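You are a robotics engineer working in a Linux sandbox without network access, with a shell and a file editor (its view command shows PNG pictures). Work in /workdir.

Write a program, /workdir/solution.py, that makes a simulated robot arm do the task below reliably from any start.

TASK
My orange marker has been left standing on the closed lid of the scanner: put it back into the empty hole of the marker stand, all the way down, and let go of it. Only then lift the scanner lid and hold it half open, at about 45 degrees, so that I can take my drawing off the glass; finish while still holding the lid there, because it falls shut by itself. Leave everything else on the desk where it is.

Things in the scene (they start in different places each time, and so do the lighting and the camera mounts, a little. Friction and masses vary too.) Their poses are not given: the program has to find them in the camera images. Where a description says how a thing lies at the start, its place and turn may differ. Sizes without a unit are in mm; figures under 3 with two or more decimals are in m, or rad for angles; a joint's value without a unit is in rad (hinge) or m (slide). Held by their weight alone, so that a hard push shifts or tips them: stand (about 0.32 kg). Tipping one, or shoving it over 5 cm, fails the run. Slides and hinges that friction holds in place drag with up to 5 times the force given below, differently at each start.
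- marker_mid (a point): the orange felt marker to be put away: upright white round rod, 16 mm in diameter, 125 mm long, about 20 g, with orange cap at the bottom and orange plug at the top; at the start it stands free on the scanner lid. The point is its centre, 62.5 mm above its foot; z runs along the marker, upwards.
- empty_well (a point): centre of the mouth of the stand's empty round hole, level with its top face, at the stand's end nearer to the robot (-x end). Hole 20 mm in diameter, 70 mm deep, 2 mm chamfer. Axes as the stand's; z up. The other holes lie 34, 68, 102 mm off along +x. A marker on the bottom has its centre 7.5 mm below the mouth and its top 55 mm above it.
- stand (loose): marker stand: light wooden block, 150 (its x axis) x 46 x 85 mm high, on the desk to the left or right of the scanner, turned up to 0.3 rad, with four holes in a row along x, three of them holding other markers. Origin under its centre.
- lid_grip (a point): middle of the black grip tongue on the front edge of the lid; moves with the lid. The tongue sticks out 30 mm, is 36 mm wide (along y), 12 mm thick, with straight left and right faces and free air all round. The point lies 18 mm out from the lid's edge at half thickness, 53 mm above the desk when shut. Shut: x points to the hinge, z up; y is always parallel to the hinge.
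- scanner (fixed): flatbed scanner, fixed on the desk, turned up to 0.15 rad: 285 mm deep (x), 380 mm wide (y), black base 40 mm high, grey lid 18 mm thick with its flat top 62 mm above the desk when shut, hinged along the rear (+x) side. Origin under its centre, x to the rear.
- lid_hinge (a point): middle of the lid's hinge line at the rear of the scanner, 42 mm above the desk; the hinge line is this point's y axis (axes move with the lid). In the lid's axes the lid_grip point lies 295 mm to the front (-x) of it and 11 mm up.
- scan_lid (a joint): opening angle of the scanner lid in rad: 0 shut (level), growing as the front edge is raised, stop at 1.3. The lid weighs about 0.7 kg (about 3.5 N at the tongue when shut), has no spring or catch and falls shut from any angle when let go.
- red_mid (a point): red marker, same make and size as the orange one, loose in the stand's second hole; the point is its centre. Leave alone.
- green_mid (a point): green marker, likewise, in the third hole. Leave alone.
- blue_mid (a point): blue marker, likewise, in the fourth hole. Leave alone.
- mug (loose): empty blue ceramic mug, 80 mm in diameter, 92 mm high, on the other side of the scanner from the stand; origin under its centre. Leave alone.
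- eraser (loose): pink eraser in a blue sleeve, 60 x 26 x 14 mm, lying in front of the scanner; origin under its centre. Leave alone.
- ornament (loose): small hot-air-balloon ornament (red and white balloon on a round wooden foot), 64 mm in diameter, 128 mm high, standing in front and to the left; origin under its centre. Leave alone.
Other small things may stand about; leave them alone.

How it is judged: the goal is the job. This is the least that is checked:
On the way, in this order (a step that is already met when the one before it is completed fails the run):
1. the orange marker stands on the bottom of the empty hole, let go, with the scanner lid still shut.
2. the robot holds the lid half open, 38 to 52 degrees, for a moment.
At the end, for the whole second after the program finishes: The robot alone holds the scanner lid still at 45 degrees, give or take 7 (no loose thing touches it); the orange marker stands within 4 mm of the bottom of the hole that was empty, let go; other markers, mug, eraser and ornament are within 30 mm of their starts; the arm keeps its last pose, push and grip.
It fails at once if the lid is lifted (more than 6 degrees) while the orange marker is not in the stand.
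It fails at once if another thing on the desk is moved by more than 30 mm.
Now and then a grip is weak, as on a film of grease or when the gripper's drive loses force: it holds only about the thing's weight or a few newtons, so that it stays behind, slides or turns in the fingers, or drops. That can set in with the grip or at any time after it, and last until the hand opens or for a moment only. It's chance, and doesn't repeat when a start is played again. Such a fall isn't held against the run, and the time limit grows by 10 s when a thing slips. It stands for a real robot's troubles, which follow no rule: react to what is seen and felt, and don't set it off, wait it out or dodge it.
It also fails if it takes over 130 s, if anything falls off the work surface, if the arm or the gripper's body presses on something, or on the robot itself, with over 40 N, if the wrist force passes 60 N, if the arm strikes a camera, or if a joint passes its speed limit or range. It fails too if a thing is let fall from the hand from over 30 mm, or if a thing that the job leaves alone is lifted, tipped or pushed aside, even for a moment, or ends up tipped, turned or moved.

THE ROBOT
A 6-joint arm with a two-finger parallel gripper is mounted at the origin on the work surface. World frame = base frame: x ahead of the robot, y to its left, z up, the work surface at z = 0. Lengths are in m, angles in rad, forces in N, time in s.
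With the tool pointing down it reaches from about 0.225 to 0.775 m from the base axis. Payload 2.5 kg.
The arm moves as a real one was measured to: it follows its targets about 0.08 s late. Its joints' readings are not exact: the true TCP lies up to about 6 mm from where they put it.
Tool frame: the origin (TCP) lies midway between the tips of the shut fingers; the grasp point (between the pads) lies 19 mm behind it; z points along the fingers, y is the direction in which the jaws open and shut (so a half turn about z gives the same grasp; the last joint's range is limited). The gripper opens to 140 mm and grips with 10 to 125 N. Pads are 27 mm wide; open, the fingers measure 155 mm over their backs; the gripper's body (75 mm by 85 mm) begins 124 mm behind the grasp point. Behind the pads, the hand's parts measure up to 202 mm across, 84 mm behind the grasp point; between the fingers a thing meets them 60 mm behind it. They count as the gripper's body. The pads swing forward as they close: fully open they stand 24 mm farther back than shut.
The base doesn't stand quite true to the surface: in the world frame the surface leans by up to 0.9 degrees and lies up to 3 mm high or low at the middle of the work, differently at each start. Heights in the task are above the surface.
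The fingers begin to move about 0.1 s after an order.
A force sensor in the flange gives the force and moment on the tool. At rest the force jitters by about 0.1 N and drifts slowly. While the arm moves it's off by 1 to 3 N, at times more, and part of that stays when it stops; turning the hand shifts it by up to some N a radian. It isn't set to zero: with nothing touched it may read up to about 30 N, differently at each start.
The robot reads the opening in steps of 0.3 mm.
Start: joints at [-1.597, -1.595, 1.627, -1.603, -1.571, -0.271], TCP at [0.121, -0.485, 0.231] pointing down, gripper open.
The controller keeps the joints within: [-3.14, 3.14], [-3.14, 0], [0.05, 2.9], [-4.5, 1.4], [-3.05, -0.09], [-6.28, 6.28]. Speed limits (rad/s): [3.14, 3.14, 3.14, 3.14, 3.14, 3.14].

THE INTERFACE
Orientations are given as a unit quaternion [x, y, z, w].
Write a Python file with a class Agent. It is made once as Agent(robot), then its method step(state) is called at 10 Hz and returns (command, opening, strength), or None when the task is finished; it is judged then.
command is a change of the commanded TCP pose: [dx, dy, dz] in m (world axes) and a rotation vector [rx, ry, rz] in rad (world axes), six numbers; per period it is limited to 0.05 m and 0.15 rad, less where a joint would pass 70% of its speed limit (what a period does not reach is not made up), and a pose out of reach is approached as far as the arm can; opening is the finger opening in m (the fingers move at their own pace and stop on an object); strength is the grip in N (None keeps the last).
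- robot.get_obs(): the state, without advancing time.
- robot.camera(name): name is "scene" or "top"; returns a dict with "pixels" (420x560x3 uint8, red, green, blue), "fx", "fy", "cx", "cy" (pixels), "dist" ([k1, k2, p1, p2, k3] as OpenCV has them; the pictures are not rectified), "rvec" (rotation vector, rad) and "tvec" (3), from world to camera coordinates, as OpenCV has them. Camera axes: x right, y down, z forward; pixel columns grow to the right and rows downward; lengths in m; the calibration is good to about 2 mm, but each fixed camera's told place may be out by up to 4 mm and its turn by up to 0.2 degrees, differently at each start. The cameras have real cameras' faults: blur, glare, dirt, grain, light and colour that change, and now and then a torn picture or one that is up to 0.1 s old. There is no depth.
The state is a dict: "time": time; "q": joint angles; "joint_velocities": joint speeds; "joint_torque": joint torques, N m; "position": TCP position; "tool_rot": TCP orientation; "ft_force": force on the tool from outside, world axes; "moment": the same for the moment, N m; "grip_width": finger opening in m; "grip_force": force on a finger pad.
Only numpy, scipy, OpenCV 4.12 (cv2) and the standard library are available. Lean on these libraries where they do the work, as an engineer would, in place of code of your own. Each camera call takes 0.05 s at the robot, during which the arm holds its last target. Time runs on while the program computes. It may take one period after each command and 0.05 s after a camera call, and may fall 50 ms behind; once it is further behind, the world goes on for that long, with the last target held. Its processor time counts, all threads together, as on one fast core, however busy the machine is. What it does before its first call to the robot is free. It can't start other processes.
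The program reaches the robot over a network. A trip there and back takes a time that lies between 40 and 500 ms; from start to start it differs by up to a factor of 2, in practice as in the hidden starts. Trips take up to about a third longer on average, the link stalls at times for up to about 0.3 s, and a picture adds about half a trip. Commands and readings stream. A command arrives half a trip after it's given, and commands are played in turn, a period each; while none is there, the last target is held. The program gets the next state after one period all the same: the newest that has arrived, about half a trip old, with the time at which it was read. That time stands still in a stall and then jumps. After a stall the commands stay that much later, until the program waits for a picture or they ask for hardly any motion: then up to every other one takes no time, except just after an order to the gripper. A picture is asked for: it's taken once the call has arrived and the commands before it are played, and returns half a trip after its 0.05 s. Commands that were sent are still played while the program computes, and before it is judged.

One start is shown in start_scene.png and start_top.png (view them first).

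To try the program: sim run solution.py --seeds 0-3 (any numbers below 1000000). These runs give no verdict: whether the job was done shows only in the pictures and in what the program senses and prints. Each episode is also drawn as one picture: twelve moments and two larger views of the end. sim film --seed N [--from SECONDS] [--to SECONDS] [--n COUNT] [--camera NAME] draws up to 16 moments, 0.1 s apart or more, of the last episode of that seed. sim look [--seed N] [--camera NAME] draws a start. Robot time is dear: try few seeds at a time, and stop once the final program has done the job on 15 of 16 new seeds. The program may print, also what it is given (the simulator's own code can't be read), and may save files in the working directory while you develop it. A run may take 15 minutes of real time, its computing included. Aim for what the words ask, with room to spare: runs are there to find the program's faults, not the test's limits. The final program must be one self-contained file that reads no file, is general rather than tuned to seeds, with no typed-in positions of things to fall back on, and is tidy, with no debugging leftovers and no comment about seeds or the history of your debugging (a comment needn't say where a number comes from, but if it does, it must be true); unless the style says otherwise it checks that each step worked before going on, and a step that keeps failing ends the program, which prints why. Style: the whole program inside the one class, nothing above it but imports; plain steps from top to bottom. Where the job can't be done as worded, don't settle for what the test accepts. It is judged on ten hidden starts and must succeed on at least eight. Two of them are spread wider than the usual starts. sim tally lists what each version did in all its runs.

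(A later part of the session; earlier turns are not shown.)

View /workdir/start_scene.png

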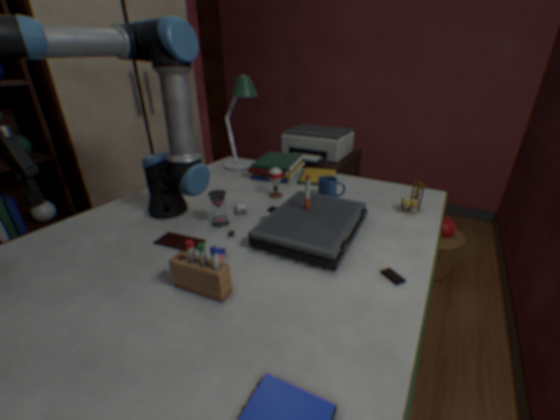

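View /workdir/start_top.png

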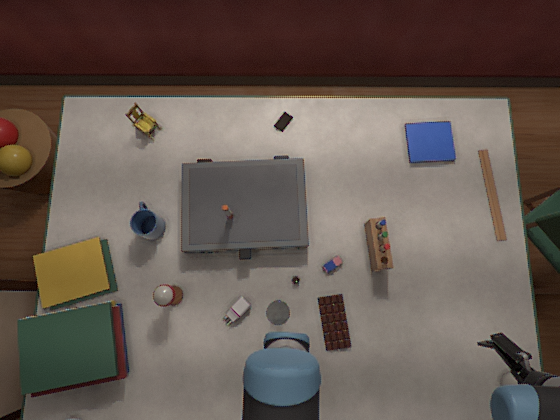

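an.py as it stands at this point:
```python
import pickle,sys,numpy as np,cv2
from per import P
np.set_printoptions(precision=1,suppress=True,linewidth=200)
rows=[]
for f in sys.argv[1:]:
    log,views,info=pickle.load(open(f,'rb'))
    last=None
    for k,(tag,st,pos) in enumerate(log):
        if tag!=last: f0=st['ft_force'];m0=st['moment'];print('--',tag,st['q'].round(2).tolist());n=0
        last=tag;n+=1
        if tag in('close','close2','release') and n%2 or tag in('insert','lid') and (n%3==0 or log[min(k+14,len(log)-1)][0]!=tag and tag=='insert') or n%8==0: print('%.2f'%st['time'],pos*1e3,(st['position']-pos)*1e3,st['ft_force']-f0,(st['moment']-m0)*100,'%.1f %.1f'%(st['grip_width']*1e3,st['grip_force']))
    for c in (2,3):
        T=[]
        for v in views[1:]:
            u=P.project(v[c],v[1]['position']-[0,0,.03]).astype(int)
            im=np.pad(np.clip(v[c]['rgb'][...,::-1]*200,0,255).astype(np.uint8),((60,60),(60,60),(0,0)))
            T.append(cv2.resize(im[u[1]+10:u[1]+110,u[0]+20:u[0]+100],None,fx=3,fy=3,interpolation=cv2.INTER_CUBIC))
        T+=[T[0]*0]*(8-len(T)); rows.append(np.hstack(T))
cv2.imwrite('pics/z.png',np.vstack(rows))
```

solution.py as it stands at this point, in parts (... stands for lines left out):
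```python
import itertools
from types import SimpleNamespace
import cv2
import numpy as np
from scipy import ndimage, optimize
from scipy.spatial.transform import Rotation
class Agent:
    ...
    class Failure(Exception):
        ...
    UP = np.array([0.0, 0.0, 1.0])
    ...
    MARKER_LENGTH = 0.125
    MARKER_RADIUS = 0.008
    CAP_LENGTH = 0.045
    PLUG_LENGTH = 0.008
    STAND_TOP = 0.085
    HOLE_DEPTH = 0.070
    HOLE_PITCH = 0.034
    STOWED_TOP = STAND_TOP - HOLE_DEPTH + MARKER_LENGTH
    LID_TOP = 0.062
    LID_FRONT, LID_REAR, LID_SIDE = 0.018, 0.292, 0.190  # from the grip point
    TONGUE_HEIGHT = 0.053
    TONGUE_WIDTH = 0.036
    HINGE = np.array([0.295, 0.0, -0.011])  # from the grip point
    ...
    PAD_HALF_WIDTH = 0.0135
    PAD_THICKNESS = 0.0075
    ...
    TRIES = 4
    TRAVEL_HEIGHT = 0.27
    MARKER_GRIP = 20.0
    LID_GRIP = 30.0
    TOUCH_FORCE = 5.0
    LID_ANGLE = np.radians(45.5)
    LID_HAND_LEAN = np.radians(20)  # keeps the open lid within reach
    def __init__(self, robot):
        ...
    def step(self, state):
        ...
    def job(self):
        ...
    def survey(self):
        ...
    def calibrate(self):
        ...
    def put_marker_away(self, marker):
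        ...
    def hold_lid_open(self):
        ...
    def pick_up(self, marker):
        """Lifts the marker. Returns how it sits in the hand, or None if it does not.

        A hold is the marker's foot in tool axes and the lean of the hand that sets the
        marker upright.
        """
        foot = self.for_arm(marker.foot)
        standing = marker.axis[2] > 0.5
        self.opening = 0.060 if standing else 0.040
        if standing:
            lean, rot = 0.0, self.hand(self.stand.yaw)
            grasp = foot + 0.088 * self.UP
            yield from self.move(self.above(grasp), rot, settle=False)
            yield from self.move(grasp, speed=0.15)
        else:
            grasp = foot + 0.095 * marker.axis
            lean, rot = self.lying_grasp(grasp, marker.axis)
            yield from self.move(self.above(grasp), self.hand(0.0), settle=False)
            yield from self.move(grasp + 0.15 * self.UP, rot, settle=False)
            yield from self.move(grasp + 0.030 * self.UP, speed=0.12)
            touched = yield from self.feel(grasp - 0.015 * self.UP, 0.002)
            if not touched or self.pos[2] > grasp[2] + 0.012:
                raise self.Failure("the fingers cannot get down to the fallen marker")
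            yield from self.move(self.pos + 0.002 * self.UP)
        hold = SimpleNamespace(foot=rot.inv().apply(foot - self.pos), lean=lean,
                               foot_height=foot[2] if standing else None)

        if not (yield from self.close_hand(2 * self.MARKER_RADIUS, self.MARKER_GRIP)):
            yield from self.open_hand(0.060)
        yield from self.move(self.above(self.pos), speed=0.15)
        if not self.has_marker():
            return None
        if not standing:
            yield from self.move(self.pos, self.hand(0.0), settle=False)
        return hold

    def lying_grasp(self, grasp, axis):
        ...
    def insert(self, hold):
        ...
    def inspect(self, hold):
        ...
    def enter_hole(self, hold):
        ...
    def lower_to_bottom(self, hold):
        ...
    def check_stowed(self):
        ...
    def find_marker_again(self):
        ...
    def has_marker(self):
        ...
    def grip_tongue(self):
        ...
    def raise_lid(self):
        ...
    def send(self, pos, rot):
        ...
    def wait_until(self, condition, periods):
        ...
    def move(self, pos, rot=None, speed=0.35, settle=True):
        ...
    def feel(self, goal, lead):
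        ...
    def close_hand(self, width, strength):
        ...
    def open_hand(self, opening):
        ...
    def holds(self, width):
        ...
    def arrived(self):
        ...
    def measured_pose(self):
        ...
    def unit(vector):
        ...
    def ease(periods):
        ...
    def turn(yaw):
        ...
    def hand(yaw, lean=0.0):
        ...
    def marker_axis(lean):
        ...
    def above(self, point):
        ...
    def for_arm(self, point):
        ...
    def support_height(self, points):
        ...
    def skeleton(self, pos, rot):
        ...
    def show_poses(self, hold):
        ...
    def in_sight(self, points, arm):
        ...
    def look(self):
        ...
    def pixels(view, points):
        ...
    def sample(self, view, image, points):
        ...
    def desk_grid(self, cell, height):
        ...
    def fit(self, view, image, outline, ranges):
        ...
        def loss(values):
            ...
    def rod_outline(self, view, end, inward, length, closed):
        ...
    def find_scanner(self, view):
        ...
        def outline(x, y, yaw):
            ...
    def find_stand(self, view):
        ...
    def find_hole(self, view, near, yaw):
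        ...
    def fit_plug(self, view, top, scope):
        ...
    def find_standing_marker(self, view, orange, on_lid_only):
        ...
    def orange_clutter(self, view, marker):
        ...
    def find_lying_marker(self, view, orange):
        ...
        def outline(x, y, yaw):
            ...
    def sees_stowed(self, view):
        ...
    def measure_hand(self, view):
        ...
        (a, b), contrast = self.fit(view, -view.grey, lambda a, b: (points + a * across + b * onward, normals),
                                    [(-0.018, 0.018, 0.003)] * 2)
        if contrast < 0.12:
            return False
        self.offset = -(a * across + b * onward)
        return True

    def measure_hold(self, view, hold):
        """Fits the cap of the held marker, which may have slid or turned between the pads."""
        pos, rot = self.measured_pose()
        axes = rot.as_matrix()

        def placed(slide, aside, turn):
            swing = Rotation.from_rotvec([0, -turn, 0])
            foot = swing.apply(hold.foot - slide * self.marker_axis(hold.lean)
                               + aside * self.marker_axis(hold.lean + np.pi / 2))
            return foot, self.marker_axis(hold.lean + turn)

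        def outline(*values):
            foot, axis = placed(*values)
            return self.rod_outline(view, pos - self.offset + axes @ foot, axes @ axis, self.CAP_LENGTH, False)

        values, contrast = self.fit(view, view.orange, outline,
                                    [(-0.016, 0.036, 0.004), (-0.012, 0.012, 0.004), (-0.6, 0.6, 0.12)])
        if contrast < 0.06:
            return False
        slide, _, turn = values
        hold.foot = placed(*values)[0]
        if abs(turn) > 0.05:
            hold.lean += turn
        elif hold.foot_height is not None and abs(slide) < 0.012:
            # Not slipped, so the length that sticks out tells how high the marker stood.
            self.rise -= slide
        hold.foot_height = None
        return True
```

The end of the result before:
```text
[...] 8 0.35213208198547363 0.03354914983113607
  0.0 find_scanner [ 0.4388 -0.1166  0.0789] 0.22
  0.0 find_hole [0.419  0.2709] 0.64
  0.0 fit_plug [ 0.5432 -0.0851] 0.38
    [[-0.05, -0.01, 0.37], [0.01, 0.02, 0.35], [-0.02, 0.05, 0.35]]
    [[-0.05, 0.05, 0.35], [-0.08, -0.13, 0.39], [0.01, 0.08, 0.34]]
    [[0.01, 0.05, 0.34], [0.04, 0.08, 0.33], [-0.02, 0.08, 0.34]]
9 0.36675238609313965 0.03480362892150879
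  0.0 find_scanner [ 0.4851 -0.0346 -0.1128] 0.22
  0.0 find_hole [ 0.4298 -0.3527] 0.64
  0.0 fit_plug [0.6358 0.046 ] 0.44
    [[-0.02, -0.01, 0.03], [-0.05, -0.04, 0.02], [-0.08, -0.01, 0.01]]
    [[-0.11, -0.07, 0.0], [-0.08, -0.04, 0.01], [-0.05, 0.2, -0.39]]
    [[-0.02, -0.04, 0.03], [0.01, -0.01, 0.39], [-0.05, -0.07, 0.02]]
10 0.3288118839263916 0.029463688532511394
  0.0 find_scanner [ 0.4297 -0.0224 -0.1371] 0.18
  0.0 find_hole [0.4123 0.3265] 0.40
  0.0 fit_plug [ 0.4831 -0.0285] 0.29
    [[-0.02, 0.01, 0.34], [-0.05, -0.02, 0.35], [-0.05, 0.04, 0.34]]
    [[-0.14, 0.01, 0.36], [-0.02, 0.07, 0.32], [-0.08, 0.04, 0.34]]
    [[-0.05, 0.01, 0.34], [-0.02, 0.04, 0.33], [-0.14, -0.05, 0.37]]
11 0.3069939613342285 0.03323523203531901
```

```bash
cd /workdir; sim run dev.py --seeds 0; sim run dev.py --seeds 6
```

```text
seed 0: ran (60.49 s, 0.68 s of it while the program computed)
  peaks (forces smoothed over 0.04 s; joint_speed as a share of its limit): {'wrist_N': 25.79, 'joint_speed': 0.44}
  printed:
      1.1 find_scanner [ 0.4391  0.0185 -0.1486] 0.23
      1.1 find_hole [ 0.4075 -0.311 ] 0.55
      1.1 fit_plug [0.5697 0.1701] 0.43
      5.6 measure_hand [1.2023 3.314 ] 0.63
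     10.6 close True 0.015012 21.3
     16.3 measure_hand [1.3891 3.5723] 0.61
     16.3 measure_hold [-6.1707  6.4834 62.657 ] 0.18
     16.3 find_hole [ 0.4075 -0.311 ] 0.52
     26.9 feel enter_hole False [ 0.3998 -0.3156  0.1518] left 0.0 rise 0.0 dt 7.9
     31.3 feel lower_to_bottom False [ 0.3998 -0.3156  0.1088] left 0.0 rise 0.0 dt 4.4
     34.9 feel lower_to_bottom True [ 0.3998 -0.3156  0.0992] left 12.4 rise 0.0 dt 3.6
     40.0 fit_plug [ 0.4053 -0.309 ] 0.29
     48.2 feel grip_tongue False [0.4373 0.0151 0.0351] left 0.0 rise 0.0 dt 4.7
     49.0 close True 0.035028 29.7
    Done: the marker is in its hole and the lid is held half open.
    file 59193
seed 0 drawn, picture: /workdir/pics/film_19_0.png
1 run
seed 6: ran (59.98 s, 0.74 s of it while the program computed)
  peaks (forces smoothed over 0.04 s; joint_speed as a share of its limit): {'wrist_N': 25.34, 'joint_speed': 0.55}
  printed:
      1.0 find_scanner [ 0.451  -0.004  -0.0372] 0.28
      1.0 find_hole [0.462  0.3615] 0.66
      1.0 fit_plug [0.5117 0.1304] 0.41
      7.1 measure_hand [-5.9667  0.4536] 0.79
     11.0 close True 0.015012 20.6
     15.8 measure_hand [-5.9442  1.7398] 0.66
     15.8 measure_hold [-7.3059  0.8526 10.7986] 0.21
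     15.8 find_hole [0.4619 0.3613] 0.57
     22.3 feel enter_hole True [0.4661 0.3629 0.1742] left 16.2 rise 7.3 dt 3.5
     25.8 feel enter_hole False [0.467  0.3654 0.1682] left 0.0 rise 8.5 dt 2.7
     30.4 feel lower_to_bottom False [0.467  0.3654 0.1162] left 0.0 rise 8.5 dt 4.6
     34.1 feel lower_to_bottom True [0.467  0.3654 0.1045] left 10.3 rise 8.5 dt 3.7
     39.2 fit_plug [0.4621 0.3609] 0.29
     47.6 feel grip_tongue False [ 0.4546 -0.0005  0.0436] left 0.0 rise 8.5 dt 4.8
     48.4 close True 0.034749999999999996 31.3
    Done: the marker is in its hole and the lid is held half open.
    file 28623
seed 6 drawn, picture: /workdir/pics/film_20_6.png
1 run
```

```bash
cd /workdir; cat > an.py <<'E'
import pickle,sys,numpy as np,cv2
from dev import *
np.set_printoptions(precision=1,suppress=True,linewidth=200)
a=Base.__new__(Base);rows=[]
pat=sys.argv[1].split(',')
for f in sys.argv[2:]:
    log,views,fits,sc,stand=pickle.load(open(f'data/r{f}.pkl','rb'))
    last=None
    for k,(tag,st,pos,q) in enumerate(log):
        if not any(p in tag for p in pat): last=None; continue
        if last is None: f0=st['ft_force'];n=0
        if tag!=last: print('--',tag,st['q'].round(2).tolist())
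        last=tag;n+=1
        if n%4==0: print('%.2f'%st['time'],pos*1e3,(st['position']-pos)*1e3,st['ft_force']-f0,'%.1f %.1f'%(st['grip_width']*1e3,st['grip_force']))
    T=[]
    for n,i,pts in fits:
        if n in('find_scanner',) or i==0 and n=='find_hole': continue
        v=views[i][2];uv=a.pixels(v,pts);c=uv.mean(0).astype(int);S=5;H=24
        im=np.pad(np.clip(v.rgb[...,::-1].astype(float)*200,0,255).astype(np.uint8),((H,H),(H,H),(0,0)))
        im=cv2.resize(im[c[1]:c[1]+2*H,c[0]:c[0]+2*H],None,fx=S,fy=S,interpolation=cv2.INTER_CUBIC)
        for p in (uv-c+H+.5)*S-.5: cv2.circle(im,np.round(p).astype(int).tolist(),1,(0,255,0),-1)
        cv2.putText(im,f+' '+n,(2,12),0,.4,(255,255,0));T.append(im)
    T+=[T[0]*0]*(-len(T)%7); rows+=[np.hstack(T[i:i+7]) for i in range(0,len(T),7)]
cv2.imwrite('pics/z.png',np.vstack(rows))
E
python3 an.py enter_hole,lower,close_hand,raise 59193 28623
```

View /workdir/pics/z.png

View /workdir/pics/film_20_6.png

```text
-- put_marker_away/pick_up/close_hand/close_hand/wait_until [0.06, -1.35, 1.56, -1.79, -1.57, -0.08]
9.98 [568.7 167.  150. ] [ 0. -0.  0.] [ 0. -0.  0.] 60.0 0.0
10.38 [568.7 167.  150. ] [ 0. -0. -0.] [ 0.3 -0.   0.2] 15.0 21.3
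-- put_marker_away/insert/enter_hole/move [-1.19, -1.47, 1.4, -1.01, -1.36, -1.26]
16.78 [ 353.3 -281.   263.6] [-24.9  18.5   6.3] [-0.1 -0.7 -0.7] 15.0 21.3
17.18 [ 392.3 -310.   253.7] [-40.7  30.1  10. ] [-0.4 -0.1  0.2] 15.0 21.3
17.57 [ 399.8 -315.6  245.5] [-9.1  6.8  8.5] [-0.1  0.7 -2.7] 15.0 21.4
17.97 [ 399.8 -315.6  210.4] [ 0.1 -0.  36.2] [ 0.4 -0.5 -0.1] 15.0 21.3
18.38 [ 399.8 -315.6  180.5] [ 0.  -0.  30.7] [ 1.4 -0.5 -0. ] 15.0 21.3
-- put_marker_away/insert/enter_hole/move/wait_until [-0.97, -1.6, 1.74, -1.74, -1.51, -1.11]
18.78 [ 399.8 -315.6  178.8] [-0.1  0.1  2.3] [ 0.4 -0.4 -1.4] 15.0 21.3
-- put_marker_away/insert/enter_hole/feel/feel [-0.97, -1.59, 1.77, -1.77, -1.51, -1.11]
19.18 [ 399.8 -315.6  177.3] [ 0.  -0.   1.5] [ 1.1 -1.6 -1.5] 15.0 21.3
19.57 [ 399.8 -315.6  175.9] [-0.  -0.   1.5] [ 1.2 -0.8 -1.3] 15.0 21.3
19.98 [ 399.8 -315.6  174.5] [0.  0.  1.5] [ 0.4 -1.1 -1.1] 15.0 21.3
20.38 [ 399.8 -315.6  173.1] [-0.   0.   1.5] [ 0.4 -1.4 -1.3] 15.0 21.3
20.78 [ 399.8 -315.6  171.6] [-0.  -0.   1.5] [ 0.3 -1.  -1.3] 15.0 21.3
21.18 [ 399.8 -315.6  170.2] [ 0.  -0.   1.5] [-0.  -0.8 -1. ] 15.0 21.3
21.58 [ 399.8 -315.6  168.7] [0.  0.  1.5] [ 0.2 -0.5 -1.7] 15.0 21.3
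21.98 [ 399.8 -315.6  167.3] [ 0.  -0.   1.5] [-0.1 -0.5 -0.3] 15.0 21.4
22.38 [ 399.8 -315.6  165.9] [ 0.  -0.1  1.5] [ 0.6 -0.8 -1.2] 15.0 21.3
22.77 [ 399.8 -315.6  164.6] [ 0.1 -0.1  1.5] [ 0.9 -1.5 -1.7] 15.0 21.3
23.17 [ 399.8 -315.6  163.2] [ 0.1 -0.1  1.5] [ 0.6 -1.6 -1.4] 15.0 21.3
23.57 [ 399.8 -315.6  161.8] [ 0.1 -0.1  1.5] [ 0.7 -1.6 -1.1] 15.0 21.3
23.98 [ 399.8 -315.6  160.4] [ 0.  -0.1  1.5] [ 0.4 -1.7 -1.6] 15.0 21.3
24.38 [ 399.8 -315.6  159. ] [ 0.1 -0.1  1.5] [ 1.1 -2.  -1.2] 15.0 21.3
24.77 [ 399.8 -315.6  157.6] [ 0.  -0.1  1.5] [-0.3 -1.  -0.9] 15.0 21.3
25.18 [ 399.8 -315.6  156.2] [ 0.1 -0.1  1.5] [ 0.3 -1.5 -1.7] 15.0 21.3
25.57 [ 399.8 -315.6  154.8] [ 0.  -0.1  1.5] [ 0.6 -1.6 -1.1] 15.0 21.3
25.98 [ 399.8 -315.6  153.4] [ 0.1 -0.1  1.5] [ 0.6 -1.5 -0.1] 15.0 21.3
26.38 [ 399.8 -315.6  152. ] [ 0.1 -0.1  1.5] [ 0.7 -2.  -1. ] 15.0 21.3
26.78 [ 399.8 -315.6  151.8] [ 0.1 -0.1  0.3] [ 0.6 -2.4 -1.3] 15.0 21.3
-- put_marker_away/insert/lower_to_bottom/feel/feel [-0.97, -1.58, 1.83, -1.85, -1.51, -1.11]
27.18 [ 399.8 -315.6  146.9] [ 0.1 -0.1  5. ] [ 0.5 -2.2 -1.4] 15.0 21.3
27.57 [ 399.8 -315.6  142.8] [ 0.1 -0.1  5. ] [ 0.5 -0.8 -0.7] 15.0 21.3
27.98 [ 399.8 -315.6  138.6] [ 0.1 -0.1  5. ] [-0.1 -1.6 -1.3] 15.0 21.3
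28.38 [ 399.8 -315.6  134.4] [ 0.1 -0.1  5. ] [ 1.6 -1.1 -0.7] 15.0 21.3
28.78 [ 399.8 -315.6  130. ] [ 0.1 -0.   5. ] [ 0.9 -0.6 -0.6] 15.0 21.3
29.18 [ 399.8 -315.6  125.6] [ 0.1 -0.   5. ] [ 0.8 -1.5 -1.2] 15.0 21.3
29.57 [ 399.8 -315.6  121.2] [ 0.1 -0.   5. ] [ 0.3 -0.7 -1.3] 15.0 21.3
29.98 [ 399.8 -315.6  116.7] [0.1 0.  5. ] [ 1.1 -0.1 -1. ] 15.0 21.3
30.38 [ 399.8 -315.6  113.2] [ 0.1 -0.   4. ] [ 1.9 -0.6 -1.7] 15.0 21.3
30.77 [ 399.8 -315.6  109. ] [ 0.1 -0.   5. ] [ 1.  -0.4 -0.7] 15.0 21.3
31.18 [ 399.8 -315.6  108.8] [ 0.1 -0.   0.8] [ 1.4 -0.9 -1. ] 15.0 21.3
31.58 [ 399.8 -315.6  107.4] [0.1 0.  1.5] [ 1.5 -0.9 -1.5] 15.0 21.3
31.98 [ 399.8 -315.6  105.9] [ 0.1 -0.   1.5] [ 1.6 -1.1 -1. ] 15.0 21.3
32.38 [ 399.8 -315.6  104.6] [ 0.1 -0.   1.5] [ 1.2 -0.6 -0.9] 15.0 21.3
32.77 [ 399.8 -315.6  103.3] [0.1 0.  1.5] [ 1.  -1.   0.1] 15.0 21.3
33.17 [ 399.8 -315.6  102.1] [ 0.1 -0.   1.5] [ 1.2 -0.8 -0.1] 15.0 21.3
33.58 [ 399.8 -315.6  100.8] [ 0.1 -0.   1.5] [ 0.8 -0.7 -0.5] 15.0 21.4
33.98 [ 399.8 -315.6   99.6] [ 0.1 -0.   1.5] [ 1.1 -1.1 -0.2] 15.0 21.4
34.38 [ 399.8 -315.6   98.4] [ 0.1 -0.   1.5] [ 1.8 -1.2 -0.2] 15.0 21.4
34.78 [ 399.8 -315.6   99.2] [ 0.3 -0.2 -0.3] [0.7 0.1 6.5] 15.0 22.0
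-- hold_lid_open/grip_tongue/close_hand/close_hand/wait_until [-0.33, -1.81, 2.51, -2.61, -1.51, -0.17]
48.47 [437.3  15.1  35.1] [0. 0. 0.] [0.  0.3 0.4] 60.0 0.0
48.86 [437.3  15.1  35.1] [0.3 1.6 0.3] [-9.  14.9 15.1] 35.0 29.7
-- hold_lid_open/raise_lid [-0.33, -1.81, 2.51, -2.61, -1.51, -0.17]
49.26 [437.1  15.6  35.1] [0.6 1.1 0.3] [-9.2 14.9 15.1] 35.0 29.7
49.67 [437.   16.   36.4] [ 0.5  0.8 -0.9] [ 0.5 10.4  5.6] 35.0 29.0
50.07 [437.1  16.2  41.7] [ 0.3  0.7 -5.4] [ 8.6  7.  -4.3] 34.7 29.7
50.47 [437.3  16.3  50.7] [-0.1  0.7 -9.5] [ 5.3  4.7 -4.4] 34.7 29.9
50.73 [438.   16.3  62.8] [ -0.7   0.7 -16.4] [ 3.7  4.2 -3.7] 34.7 30.0
51.26 [439.4  16.1  77.5] [ -1.9   0.8 -18.6] [ 0.6  3.6 -3.4] 34.7 30.1
51.67 [441.9  15.7  94.2] [ -3.4   1.  -21.1] [-2.9  2.7 -3.8] 34.7 30.3
52.06 [445.6  15.1 112.3] [ -5.3   1.2 -23.4] [-5.9  2.7 -2.3] 34.7 30.4
52.47 [450.6  14.4 131.1] [ -7.1   1.4 -24.1] [-8.3  1.1  0.5] 34.7 30.6
52.87 [457.   13.4 150.1] [ -8.9   1.6 -24.4] [-10.1   2.    1.7] 34.7 30.7
53.27 [464.6  12.3 168.6] [-10.4   1.7 -23.7] [-10.3   0.4   3.1] 34.7 30.8
53.67 [473.2  11.  186.1] [-11.6   1.8 -22.4] [-9.3  0.3  3.1] 35.0 30.8
54.07 [482.3   9.7 202.1] [-12.2   1.8 -20.4] [-8.6 -0.4  4.9] 35.0 30.8
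54.46 [491.5   8.3 216.2] [-12.5   1.8 -18.4] [-8.1 -0.2  2.5] 35.0 30.8
54.87 [500.3   7.  228. ] [-11.7   1.6 -15.2] [-6.8 -0.8  4. ] 35.0 30.8
55.27 [507.9   5.8 237.4] [-10.3   1.4 -12.2] [-5.7 -1.3  3.8] 35.0 30.9
55.66 [513.7   4.9 244.2] [-8.3  1.  -9.1] [-4.7 -2.5  3.8] 35.0 30.9
56.05 [517.3   4.4 248.1] [-5.5  0.6 -5.6] [-4.7 -2.1  4.3] 35.0 30.9
56.46 [518.1   4.3 249.1] [-1.9  0.  -1.8] [-4.4 -2.2  4. ] 35.0 30.9
56.86 [518.    4.3 249.2] [-0.3 -0.2 -0.1] [-4.2 -2.1  3.8] 35.0 30.9
57.26 [518.    4.3 249.2] [-0.2 -0.2 -0.1] [-3.3 -2.2  2.8] 34.7 30.8
57.66 [518.    4.3 249.2] [-0.2 -0.2 -0.1] [-2.8 -2.5  2.4] 34.7 30.8
58.07 [518.    4.3 249.2] [-0.2 -0.2 -0.1] [-2.7 -1.9  2.2] 34.7 30.8
58.47 [518.    4.3 249.2] [-0.2 -0.2 -0.1] [-2.6 -2.4  1.9] 34.7 30.8
58.86 [517.9   4.3 249.2] [-0.2 -0.2 -0.1] [-2.8 -2.1  2. ] 34.7 30.8
-- put_marker_away/pick_up/close_hand/close_hand/wait_until [-0.0, -1.49, 1.72, -1.81, -1.57, 0.1]
10.43 [517.2 132.9 150. ] [ 0.  0. -0.] [ 0.  -0.3 -0.2] 60.0 0.0
10.82 [517.2 132.9 150. ] [0.  0.  0.1] [-0.4 -0.3  0.9] 15.0 20.6
-- put_marker_away/insert/enter_hole/move [0.84, -1.48, 1.48, -1.48, -2.04, 0.55]
16.27 [379.9 362.  266.9] [-30.   -0.3   3. ] [ 0.3 -0.1 -0.4] 15.0 20.6
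16.68 [435.9 362.6 261.1] [-56.1  -0.4   5.5] [ 0.   0.6 -0. ] 15.0 20.6
17.05 [466.1 362.9 258. ] [-34.9  -0.3   3.4] [0.3 0.3 0.4] 15.0 20.6
17.48 [466.1 362.9 236.1] [-4.   0.1 22.3] [ 1.7  1.9 -0.8] 15.0 20.6
17.88 [466.1 362.9 198.3] [ 0.1  0.  48.1] [1.9 2.1 2. ] 15.0 20.6
-- put_marker_away/insert/enter_hole/move/wait_until [0.43, -1.37, 1.44, -1.64, -1.57, 0.53]
18.28 [466.1 362.9 185. ] [ 0.   0.  23.6] [1.2 1.7 1.1] 15.0 20.6
18.68 [466.1 362.9 185. ] [-0.1 -0.   0.3] [1.  1.7 1. ] 15.0 20.6
-- put_marker_away/insert/enter_hole/feel/feel [0.43, -1.37, 1.49, -1.7, -1.57, 0.53]
19.08 [466.1 362.9 183.4] [0.  0.  1.5] [0.9 1.7 1.3] 15.0 20.6
19.48 [466.1 362.9 181.9] [0.  0.  1.5] [1.2 2.  1.6] 15.0 20.6
19.88 [466.1 362.9 180.4] [-0.   0.   1.5] [1. 2. 2.] 15.0 20.6
20.28 [466.1 362.9 178.9] [-0.   0.   1.5] [0.9 2.2 1.8] 15.0 20.6
20.68 [466.1 362.9 177.5] [0.  0.  1.5] [0.5 1.7 1.5] 15.0 20.6
21.08 [466.1 362.9 176. ] [-0.  -0.   1.5] [0.5 1.7 0.8] 15.0 20.6
21.48 [466.1 362.9 174.5] [ 0.  -0.   1.5] [0.5 1.9 1.4] 15.0 20.6
21.88 [466.1 362.9 173. ] [ 0.  -0.   1.5] [1.  1.9 1.4] 15.0 20.6
-- put_marker_away/insert/enter_hole/move [0.43, -1.36, 1.52, -1.73, -1.57, 0.53]
22.28 [466.1 362.9 175.7] [ 0.3  0.1 -2. ] [-0.1  1.9  9.5] 15.0 21.3
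-- put_marker_away/insert/enter_hole/move/wait_until [0.43, -1.36, 1.51, -1.72, -1.57, 0.53]
22.68 [467.  365.4 177.2] [-0.9 -2.4 -1.8] [ 0.6  2.9 -0.5] 15.0 20.6
-- put_marker_away/insert/enter_hole/feel/feel [0.44, -1.36, 1.5, -1.72, -1.57, 0.54]
23.08 [467.  365.4 176.7] [ 0.  -0.   0.5] [0.4 1.9 1.2] 15.0 20.6
23.48 [467.  365.4 175.2] [ 0.  -0.   1.5] [0.7 1.9 1.1] 15.0 20.6
23.88 [467.  365.4 173.7] [-0.   0.   1.5] [0.6 1.9 0.7] 15.0 20.6
24.28 [467.  365.4 172.3] [ 0.  -0.   1.5] [1.3 1.2 0.9] 15.0 20.6
24.68 [467.  365.4 170.8] [-0.  -0.   1.5] [0.9 1.7 0.9] 15.0 20.6
25.08 [467.  365.4 169.3] [ 0.  -0.   1.5] [0.9 1.8 1.7] 15.0 20.6
25.48 [467.  365.4 168.2] [ 0.  -0.   1.1] [1.1 2.4 1.9] 15.0 20.6
-- put_marker_away/insert/lower_to_bottom/feel/feel [0.44, -1.35, 1.52, -1.74, -1.57, 0.54]
25.88 [467.  365.4 164.9] [0.  0.  3.3] [1.1 2.1 1.4] 15.0 20.6
26.28 [467.  365.4 160.1] [ 0. -0.  5.] [0.9 1.5 1.1] 15.0 20.6
26.68 [467.  365.4 155.5] [ 0. -0.  5.] [0.6 2.4 1.3] 15.0 20.6
27.08 [467.  365.4 150.8] [0. 0. 5.] [0.5 1.6 1.6] 15.0 20.6
27.48 [467.  365.4 146.1] [0. 0. 5.] [0.6 2.2 1.2] 15.0 20.6
27.88 [467.  365.4 141.2] [0. 0. 5.] [0.3 1.9 1.1] 15.0 20.6
28.27 [467.  365.4 136.5] [-0.  0.  5.] [0.4 2.6 1.4] 15.0 20.6
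28.68 [467.  365.4 131.6] [ 0. -0.  5.] [0.5 1.3 0.2] 15.0 20.6
29.08 [467.  365.4 126.7] [ 0. -0.  5.] [0.2 1.8 0.7] 15.0 20.6
29.48 [467.  365.4 121.8] [-0.  0.  5.] [0.8 1.9 1.4] 15.0 20.6
29.88 [467.  365.4 117. ] [0. 0. 5.] [0.5 2.7 1.7] 15.0 20.6
30.28 [467.  365.4 116.2] [-0.  0.  1.] [1.2 1.7 1.4] 15.0 20.6
30.68 [467.  365.4 114.6] [0.  0.  1.5] [0.5 2.1 1.5] 15.0 20.6
31.08 [467.  365.4 113.1] [-0.  -0.   1.5] [0.3 2.5 1.8] 15.0 20.6
31.48 [467.  365.4 111.6] [0.  0.  1.5] [0.3 2.3 1.4] 15.0 20.6
31.88 [467.  365.4 110.1] [-0.  -0.   1.5] [-0.1  2.3  0.9] 15.0 20.6
32.28 [467.  365.4 108.6] [-0.  -0.   1.5] [0.1 1.8 1. ] 15.0 20.6
32.67 [467.  365.4 107.2] [-0.  -0.   1.5] [0.5 2.1 1.3] 15.0 20.6
33.08 [467.  365.4 105.7] [0.  0.  1.5] [0.8 2.1 1. ] 15.0 20.6
33.48 [467.  365.4 104.3] [-0.   0.   1.5] [1.  2.1 1.5] 15.0 20.6
33.88 [467.  365.4 102.8] [-0.   0.   1.5] [0.8 1.4 2.5] 15.0 20.6
-- hold_lid_open/grip_tongue/close_hand/close_hand/wait_until [-0.4, -1.79, 2.46, -2.57, -1.45, -0.34]
47.92 [454.6  -0.5  43.6] [ 0.  0. -0.] [-0.   0.   0.3] 60.0 0.0
48.32 [454.6  -0.5  43.6] [-0.2 -2.5  0.5] [-13.8 -16.9  11. ] 34.7 31.3
-- hold_lid_open/raise_lid [-0.4, -1.79, 2.46, -2.57, -1.46, -0.34]
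48.72 [454.1  -1.   43.6] [ 0.3 -2.   0.4] [-13.7 -16.9  10.9] 34.7 31.3
49.12 [453.9  -1.5  44.9] [ 0.4 -1.6 -0.8] [ -3.5 -14.6   2.6] 34.7 30.2
49.52 [453.9  -1.9  50.2] [ 0.3 -1.2 -5.2] [  3.8 -12.4  -4.5] 34.7 29.6
49.92 [454.1  -2.3  59.2] [ 0.1 -1.1 -9.3] [ 4.8 -9.7 -5.4] 34.7 29.6
50.32 [454.8  -2.5  71.3] [ -0.4  -0.9 -12.8] [ 6.6 -7.9 -5.3] 34.7 29.7
50.71 [456.4  -2.7  86. ] [ -1.2  -0.8 -15.9] [ 7.6 -7.4 -4.8] 34.7 29.7
51.12 [459.2  -2.9 102.6] [ -2.3  -0.6 -17.9] [ 9.  -4.7 -6.3] 34.7 29.7
51.52 [463.3  -3.1 120.6] [ -3.7  -0.5 -19.4] [ 9.4 -4.4 -7.4] 34.7 29.7
51.91 [469.   -3.4 139.3] [ -5.3  -0.4 -20.7] [11.7 -3.8 -7.7] 34.7 29.8
52.31 [476.   -3.7 158. ] [ -6.9  -0.4 -21. ] [10.8 -3.8 -9. ] 34.7 29.8
52.71 [484.4  -4.  176.2] [ -8.4  -0.3 -20.6] [11.  -3.3 -9.5] 34.7 29.8
53.12 [493.7  -4.3 193.3] [ -9.3  -0.2 -19.2] [ 10.6  -3.7 -10.6] 34.7 29.8
53.51 [503.5  -4.7 209. ] [-10.1  -0.1 -18. ] [ 9.2 -3.4 -9.1] 34.7 29.8
53.92 [513.3  -5.1 222.7] [ -9.9  -0.1 -15.8] [  8.6  -3.7 -10.3] 34.7 29.9
54.31 [522.5  -5.4 234.2] [ -9.6  -0.1 -13.7] [  7.5  -3.1 -10.3] 34.7 29.9
54.71 [530.6  -5.8 243.2] [ -8.4  -0.2 -11.1] [ 6.3 -4.2 -9.9] 34.7 29.9
55.12 [536.8  -6.  249.7] [-6.3 -0.2 -8.1] [ 5.3 -2.5 -9.5] 34.7 30.0
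55.51 [540.7  -6.1 253.4] [-3.9 -0.3 -5.1] [ 3.4 -2.2 -8.9] 34.7 30.0
55.91 [541.7  -6.2 254.2] [-0.8 -0.4 -1.7] [ 2.  -2.3 -6.7] 34.7 30.1
56.32 [541.8  -6.2 254.1] [ 0.4 -0.4 -0.5] [ 1.7 -2.4 -5.9] 34.7 30.1
56.71 [541.8  -6.2 254. ] [ 0.3 -0.4 -0.5] [ 1.3 -2.2 -5. ] 34.7 30.2
57.12 [541.8  -6.2 254. ] [ 0.3 -0.4 -0.4] [ 1.1 -2.3 -4.6] 34.7 30.2
57.51 [541.9  -6.2 254. ] [ 0.3 -0.4 -0.4] [ 0.9 -2.1 -4.2] 34.7 30.2
57.92 [541.9  -6.2 254. ] [ 0.3 -0.4 -0.4] [ 0.9 -2.2 -4. ] 34.7 30.3
58.32 [541.9  -6.2 253.9] [ 0.3 -0.5 -0.4] [ 0.6 -2.  -3.9] 34.7 30.3
```

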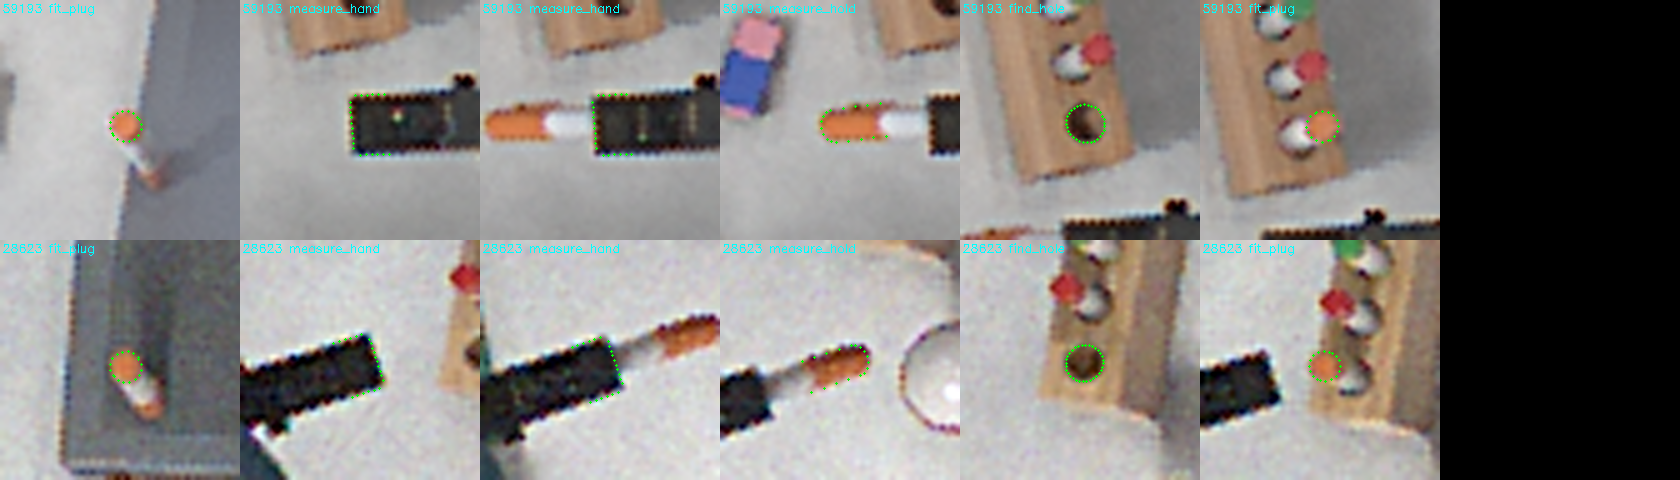

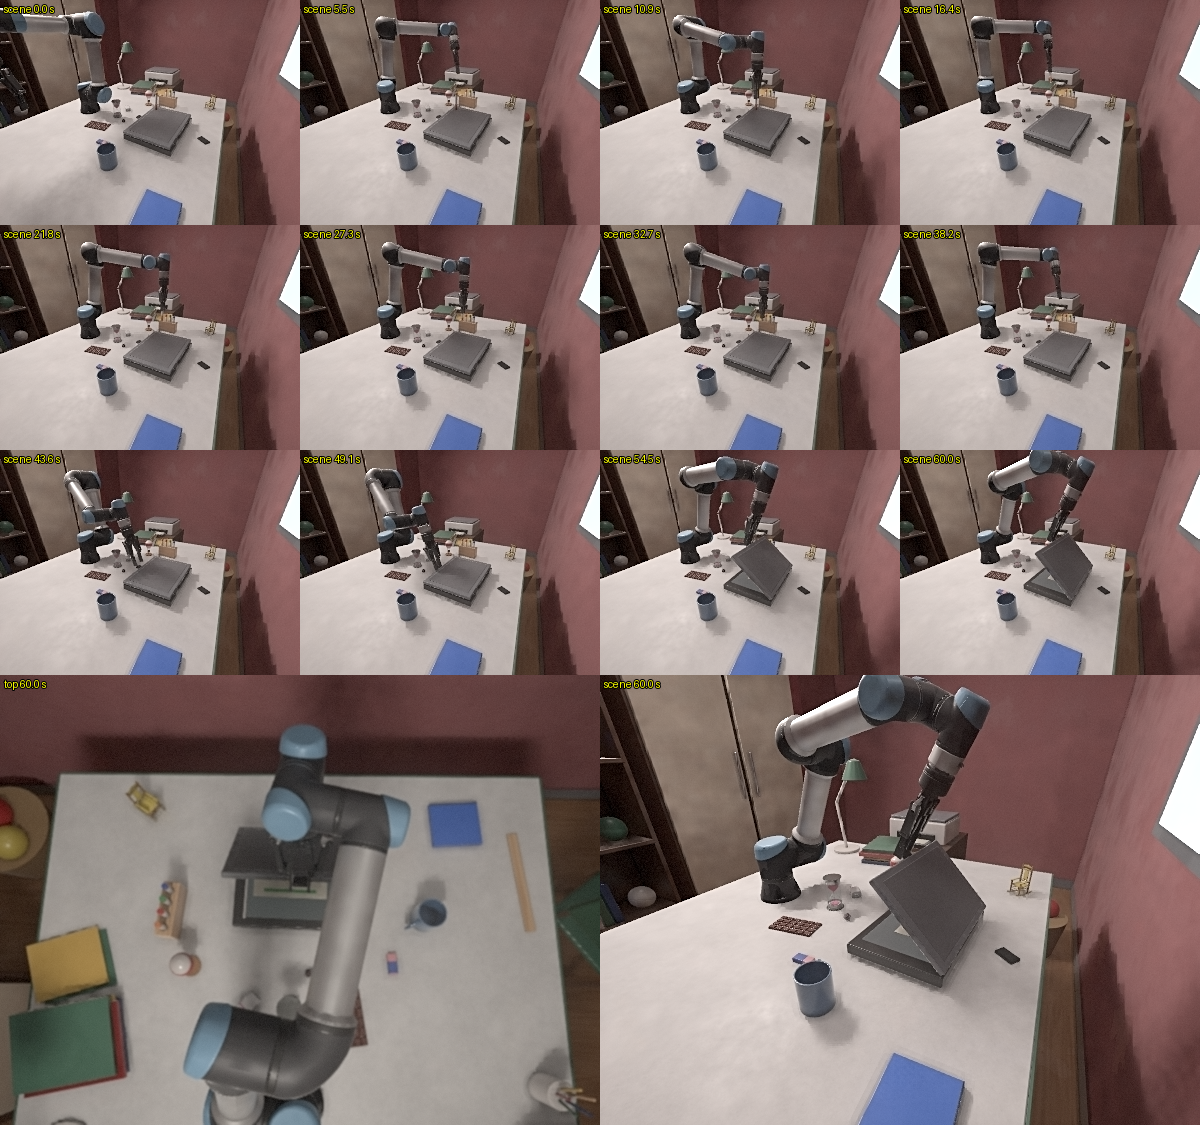

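```bash
cd /workdir; python3 - <<'E'
s=open('solution.py').read()
i=s.index('    def measure_hold')
s=s[:i]+'''    def measure_hold(self, view, hold):
        """Fits the cap of the held marker, which may have slid or turned between the pads."""
        pos, rot = self.measured_pose()
        axes = rot.as_matrix()

        def placed(slide, aside, turn):
            axis = self.marker_axis(hold.lean + turn)
            foot = Rotation.from_rotvec([0, -turn, 0]).apply(hold.foot) - slide * axis
            return foot + aside * np.cross(axis, [0, 1, 0]), axis

        def outline(*values):
            foot, axis = placed(*values)
            return self.rod_outline(view, pos - self.offset + axes @ foot, axes @ axis, self.CAP_LENGTH, False)

        (slide, turn), _ = self.fit(view, view.orange, lambda slide, turn: outline(slide, 0, turn),
                                    [(-0.02, 0.04, 0.004), (-0.8, 0.8, 0.04)])
        if abs(turn) < 0.07:  # no more than an off-centre grip explains
            turn = 0.0
        (slide, aside), contrast = self.fit(view, view.orange, lambda slide, aside: outline(slide, aside, turn),
                                            [(slide - 0.004, slide + 0.004, 0.004), (-0.009, 0.009, 0.003)])
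        if contrast < 0.06:
            return False
        if hold.stood and abs(slide) < 0.012:
            # It has not slipped, so the length that sticks out tells how high it stood.
            self.rise -= slide
        hold.foot, hold.lean, hold.stood = placed(slide, aside, turn)[0], hold.lean + turn, False
        return True
'''
s=s.replace('''lean=lean,
                               foot_height=foot[2] if standing else None)''','lean=lean, stood=standing)')
open('solution.py','w').write(s)
E
cat > x_cal.py <<'E'
class Agent(Dev):
    def both(s,hold):
        for y in (-.0,):
          for sg in (-1,1):
            pos=np.array([.33,-.17 if sg else 0,.27]) if s.stand.hole[1]>0 else np.array([.33,-.17,.27])
            pos=np.array([.36,-.14,.22 if hold is None else .25])
            sight=s.unit(s.first_view.eye-pos);tw=0.
            across=np.array([np.cos(tw),np.sin(tw),0]);x=s.unit(across-(across@sight)*sight)
            z=-s.unit(sight+sg*np.cross(sight,x));rot=Rotation.from_matrix(np.column_stack([x,np.cross(z,x),z]))
            yield from s.move(pos,rot); v=s.look(); s.say('side',sg); s.measure_hand(v)
            if hold: s.measure_hold(v,SimpleNamespace(foot=hold.foot,lean=0,stood=False))
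    def job(s):
        m=s.survey(); s.opening=0
        yield from s.calibrate()
        p=s.for_arm(m.foot); p[1]-=.06*np.sign(p[1]-s.scanner.grip[1])
        yield from s.move(s.above(p),s.hand(0)); yield from s.move(p+.014*s.UP)
        yield from s.feel(p-.014*s.UP,.0015)
        rise=s.pos[2]-.0003-.062; s.say('true rise',rise)
        yield from s.move(s.above(p))
        hold=yield from s.pick_up(m)
        yield from s.inspect(hold)
        s.say('est rise',s.rise)
        hold.foot=np.array([0,0,.088-rise])
        yield from s.both(hold)
E
python3 mkdev.py x_cal.py; sim run dev.py --seeds 1-3 | tee run.log; python3 an.py none $(grep -oP 'file \K\d+' run.log)
```

View /workdir/pics/z.png

```text
seed 1: stopped at 28.62 s: the program stopped with an error, or used up its computing time (28.62 s, 0.52 s of it while the program computed)
  peaks (forces smoothed over 0.04 s; joint_speed as a share of its limit): {'wrist_N': 16.68, 'joint_speed': 0.25}
  printed:
    Traceback (most recent call last):
      File "/workdir/dev.py", line 742, in step
        try: r=super().step(st)
               ~~~~~~~~~~~~^^^^
      File "/workdir/dev.py", line 67, in step
        return next(self.steps, None)
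      File "/workdir/dev.py", line 787, in job
        hold.foot=np.array([0,0,.088-rise])
        ^^^^^^^^^
    AttributeError: 'NoneType' object has no attribute 'foot' and no __dict__ for setting new attributes
      1.5 find_scanner [ 0.4613 -0.0147  0.1315] 0.26
      1.5 find_hole [ 0.4393 -0.4071] 0.57
      1.5 fit_plug [0.7052 0.0319] 0.39
      6.6 measure_hand [-4.0118  9.4548] 0.49
     16.4 feel job True [ 0.7106 -0.0366  0.0625] left 14.5 rise 0.0 dt 5.4
     16.4 true rise 0.00021164563388847285
     21.3 close False 0.015567999999999999 9.3
     28.4 est rise 0.0
    file 88514
seed 2: ran (34.23 s, 1.05 s of it while the program computed)
  peaks (forces smoothed over 0.04 s; joint_speed as a share of its limit): {'wrist_N': 22.2, 'joint_speed': 0.41}
  printed:
      1.3 find_scanner [ 0.4586  0.0232 -0.1201] 0.31
      1.3 find_hole [ 0.4325 -0.295 ] 0.69
      1.3 fit_plug [ 0.5408 -0.1212] 0.42
      6.3 measure_hand [2.5386 2.6307] 0.65
     14.5 feel job True [ 0.5384 -0.0639  0.0634] left 15.4 rise 0.0 dt 4.7
     14.5 true rise 0.0010779531812606935
     19.5 close True 0.015012 20.7
     24.7 measure_hand [3.1037 2.6117] 0.64
     24.7 measure_hold [  1.7266 -26.7188] 0.20
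     24.7 measure_hold [1.3325 1.9828] 0.20
     24.7 find_hole [ 0.4326 -0.2951] 0.63
     24.7 est rise -0.0013325195312499998
     27.6 side -1
     27.6 measure_hand [2.4041 2.721 ] 0.67
     27.6 measure_hold [  0.7274 -19.7182] 0.20
     27.6 measure_hold [0.7991 1.4139] 0.20
     32.6 side 1
     32.6 measure_hand [ 1.8663 -1.9253] 0.68
     32.6 measure_hold [ -0.9811 -29.9551] 0.22
     32.6 measure_hold [-0.9483  2.3752] 0.22
    file 79082
seed 3: ran (31.51 s, 1.07 s of it while the program computed)
  peaks (forces smoothed over 0.04 s; joint_speed as a share of its limit): {'wrist_N': 22.24, 'joint_speed': 0.38}
  printed:
      1.1 find_scanner [0.4278 0.0233 0.0243] 0.16
      1.1 find_hole [ 0.4441 -0.2892] 0.69
      1.1 fit_plug [0.5613 0.064 ] 0.40
      5.2 measure_hand [-1.5203  0.1951] 0.61
     12.8 feel job True [0.5627 0.0033 0.0629] left 14.9 rise 0.0 dt 4.2
     12.8 true rise 0.000609772036729947
     17.5 close True 0.015012 21.3
     22.9 measure_hand [-0.8119  0.308 ] 0.58
     22.9 measure_hold [ -0.8124 -54.8244] 0.18
     22.9 measure_hold [-0.8032  4.1292] 0.19
     22.9 find_hole [ 0.4441 -0.2892] 0.68
     22.9 est rise 0.0008032226562500004
     25.4 side -1
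     25.4 measure_hand [-1.0998  0.2459] 0.63
     25.4 measure_hold [ -1.5634 -50.4416] 0.17
     25.4 measure_hold [-1.749   3.6951] 0.18
     29.9 side 1
     29.9 measure_hand [-1.9077  0.7212] 0.66
     29.9 measure_hold [ -1.9993 -52.3889] 0.19
     29.9 measure_hold [-2.0422  3.9175] 0.20
    file 44288
seed 1 drawn, picture: /workdir/pics/film_23_1.png
seed 2 drawn, picture: /workdir/pics/film_23_2.png
seed 3 drawn, picture: /workdir/pics/film_23_3.png
3 run
```

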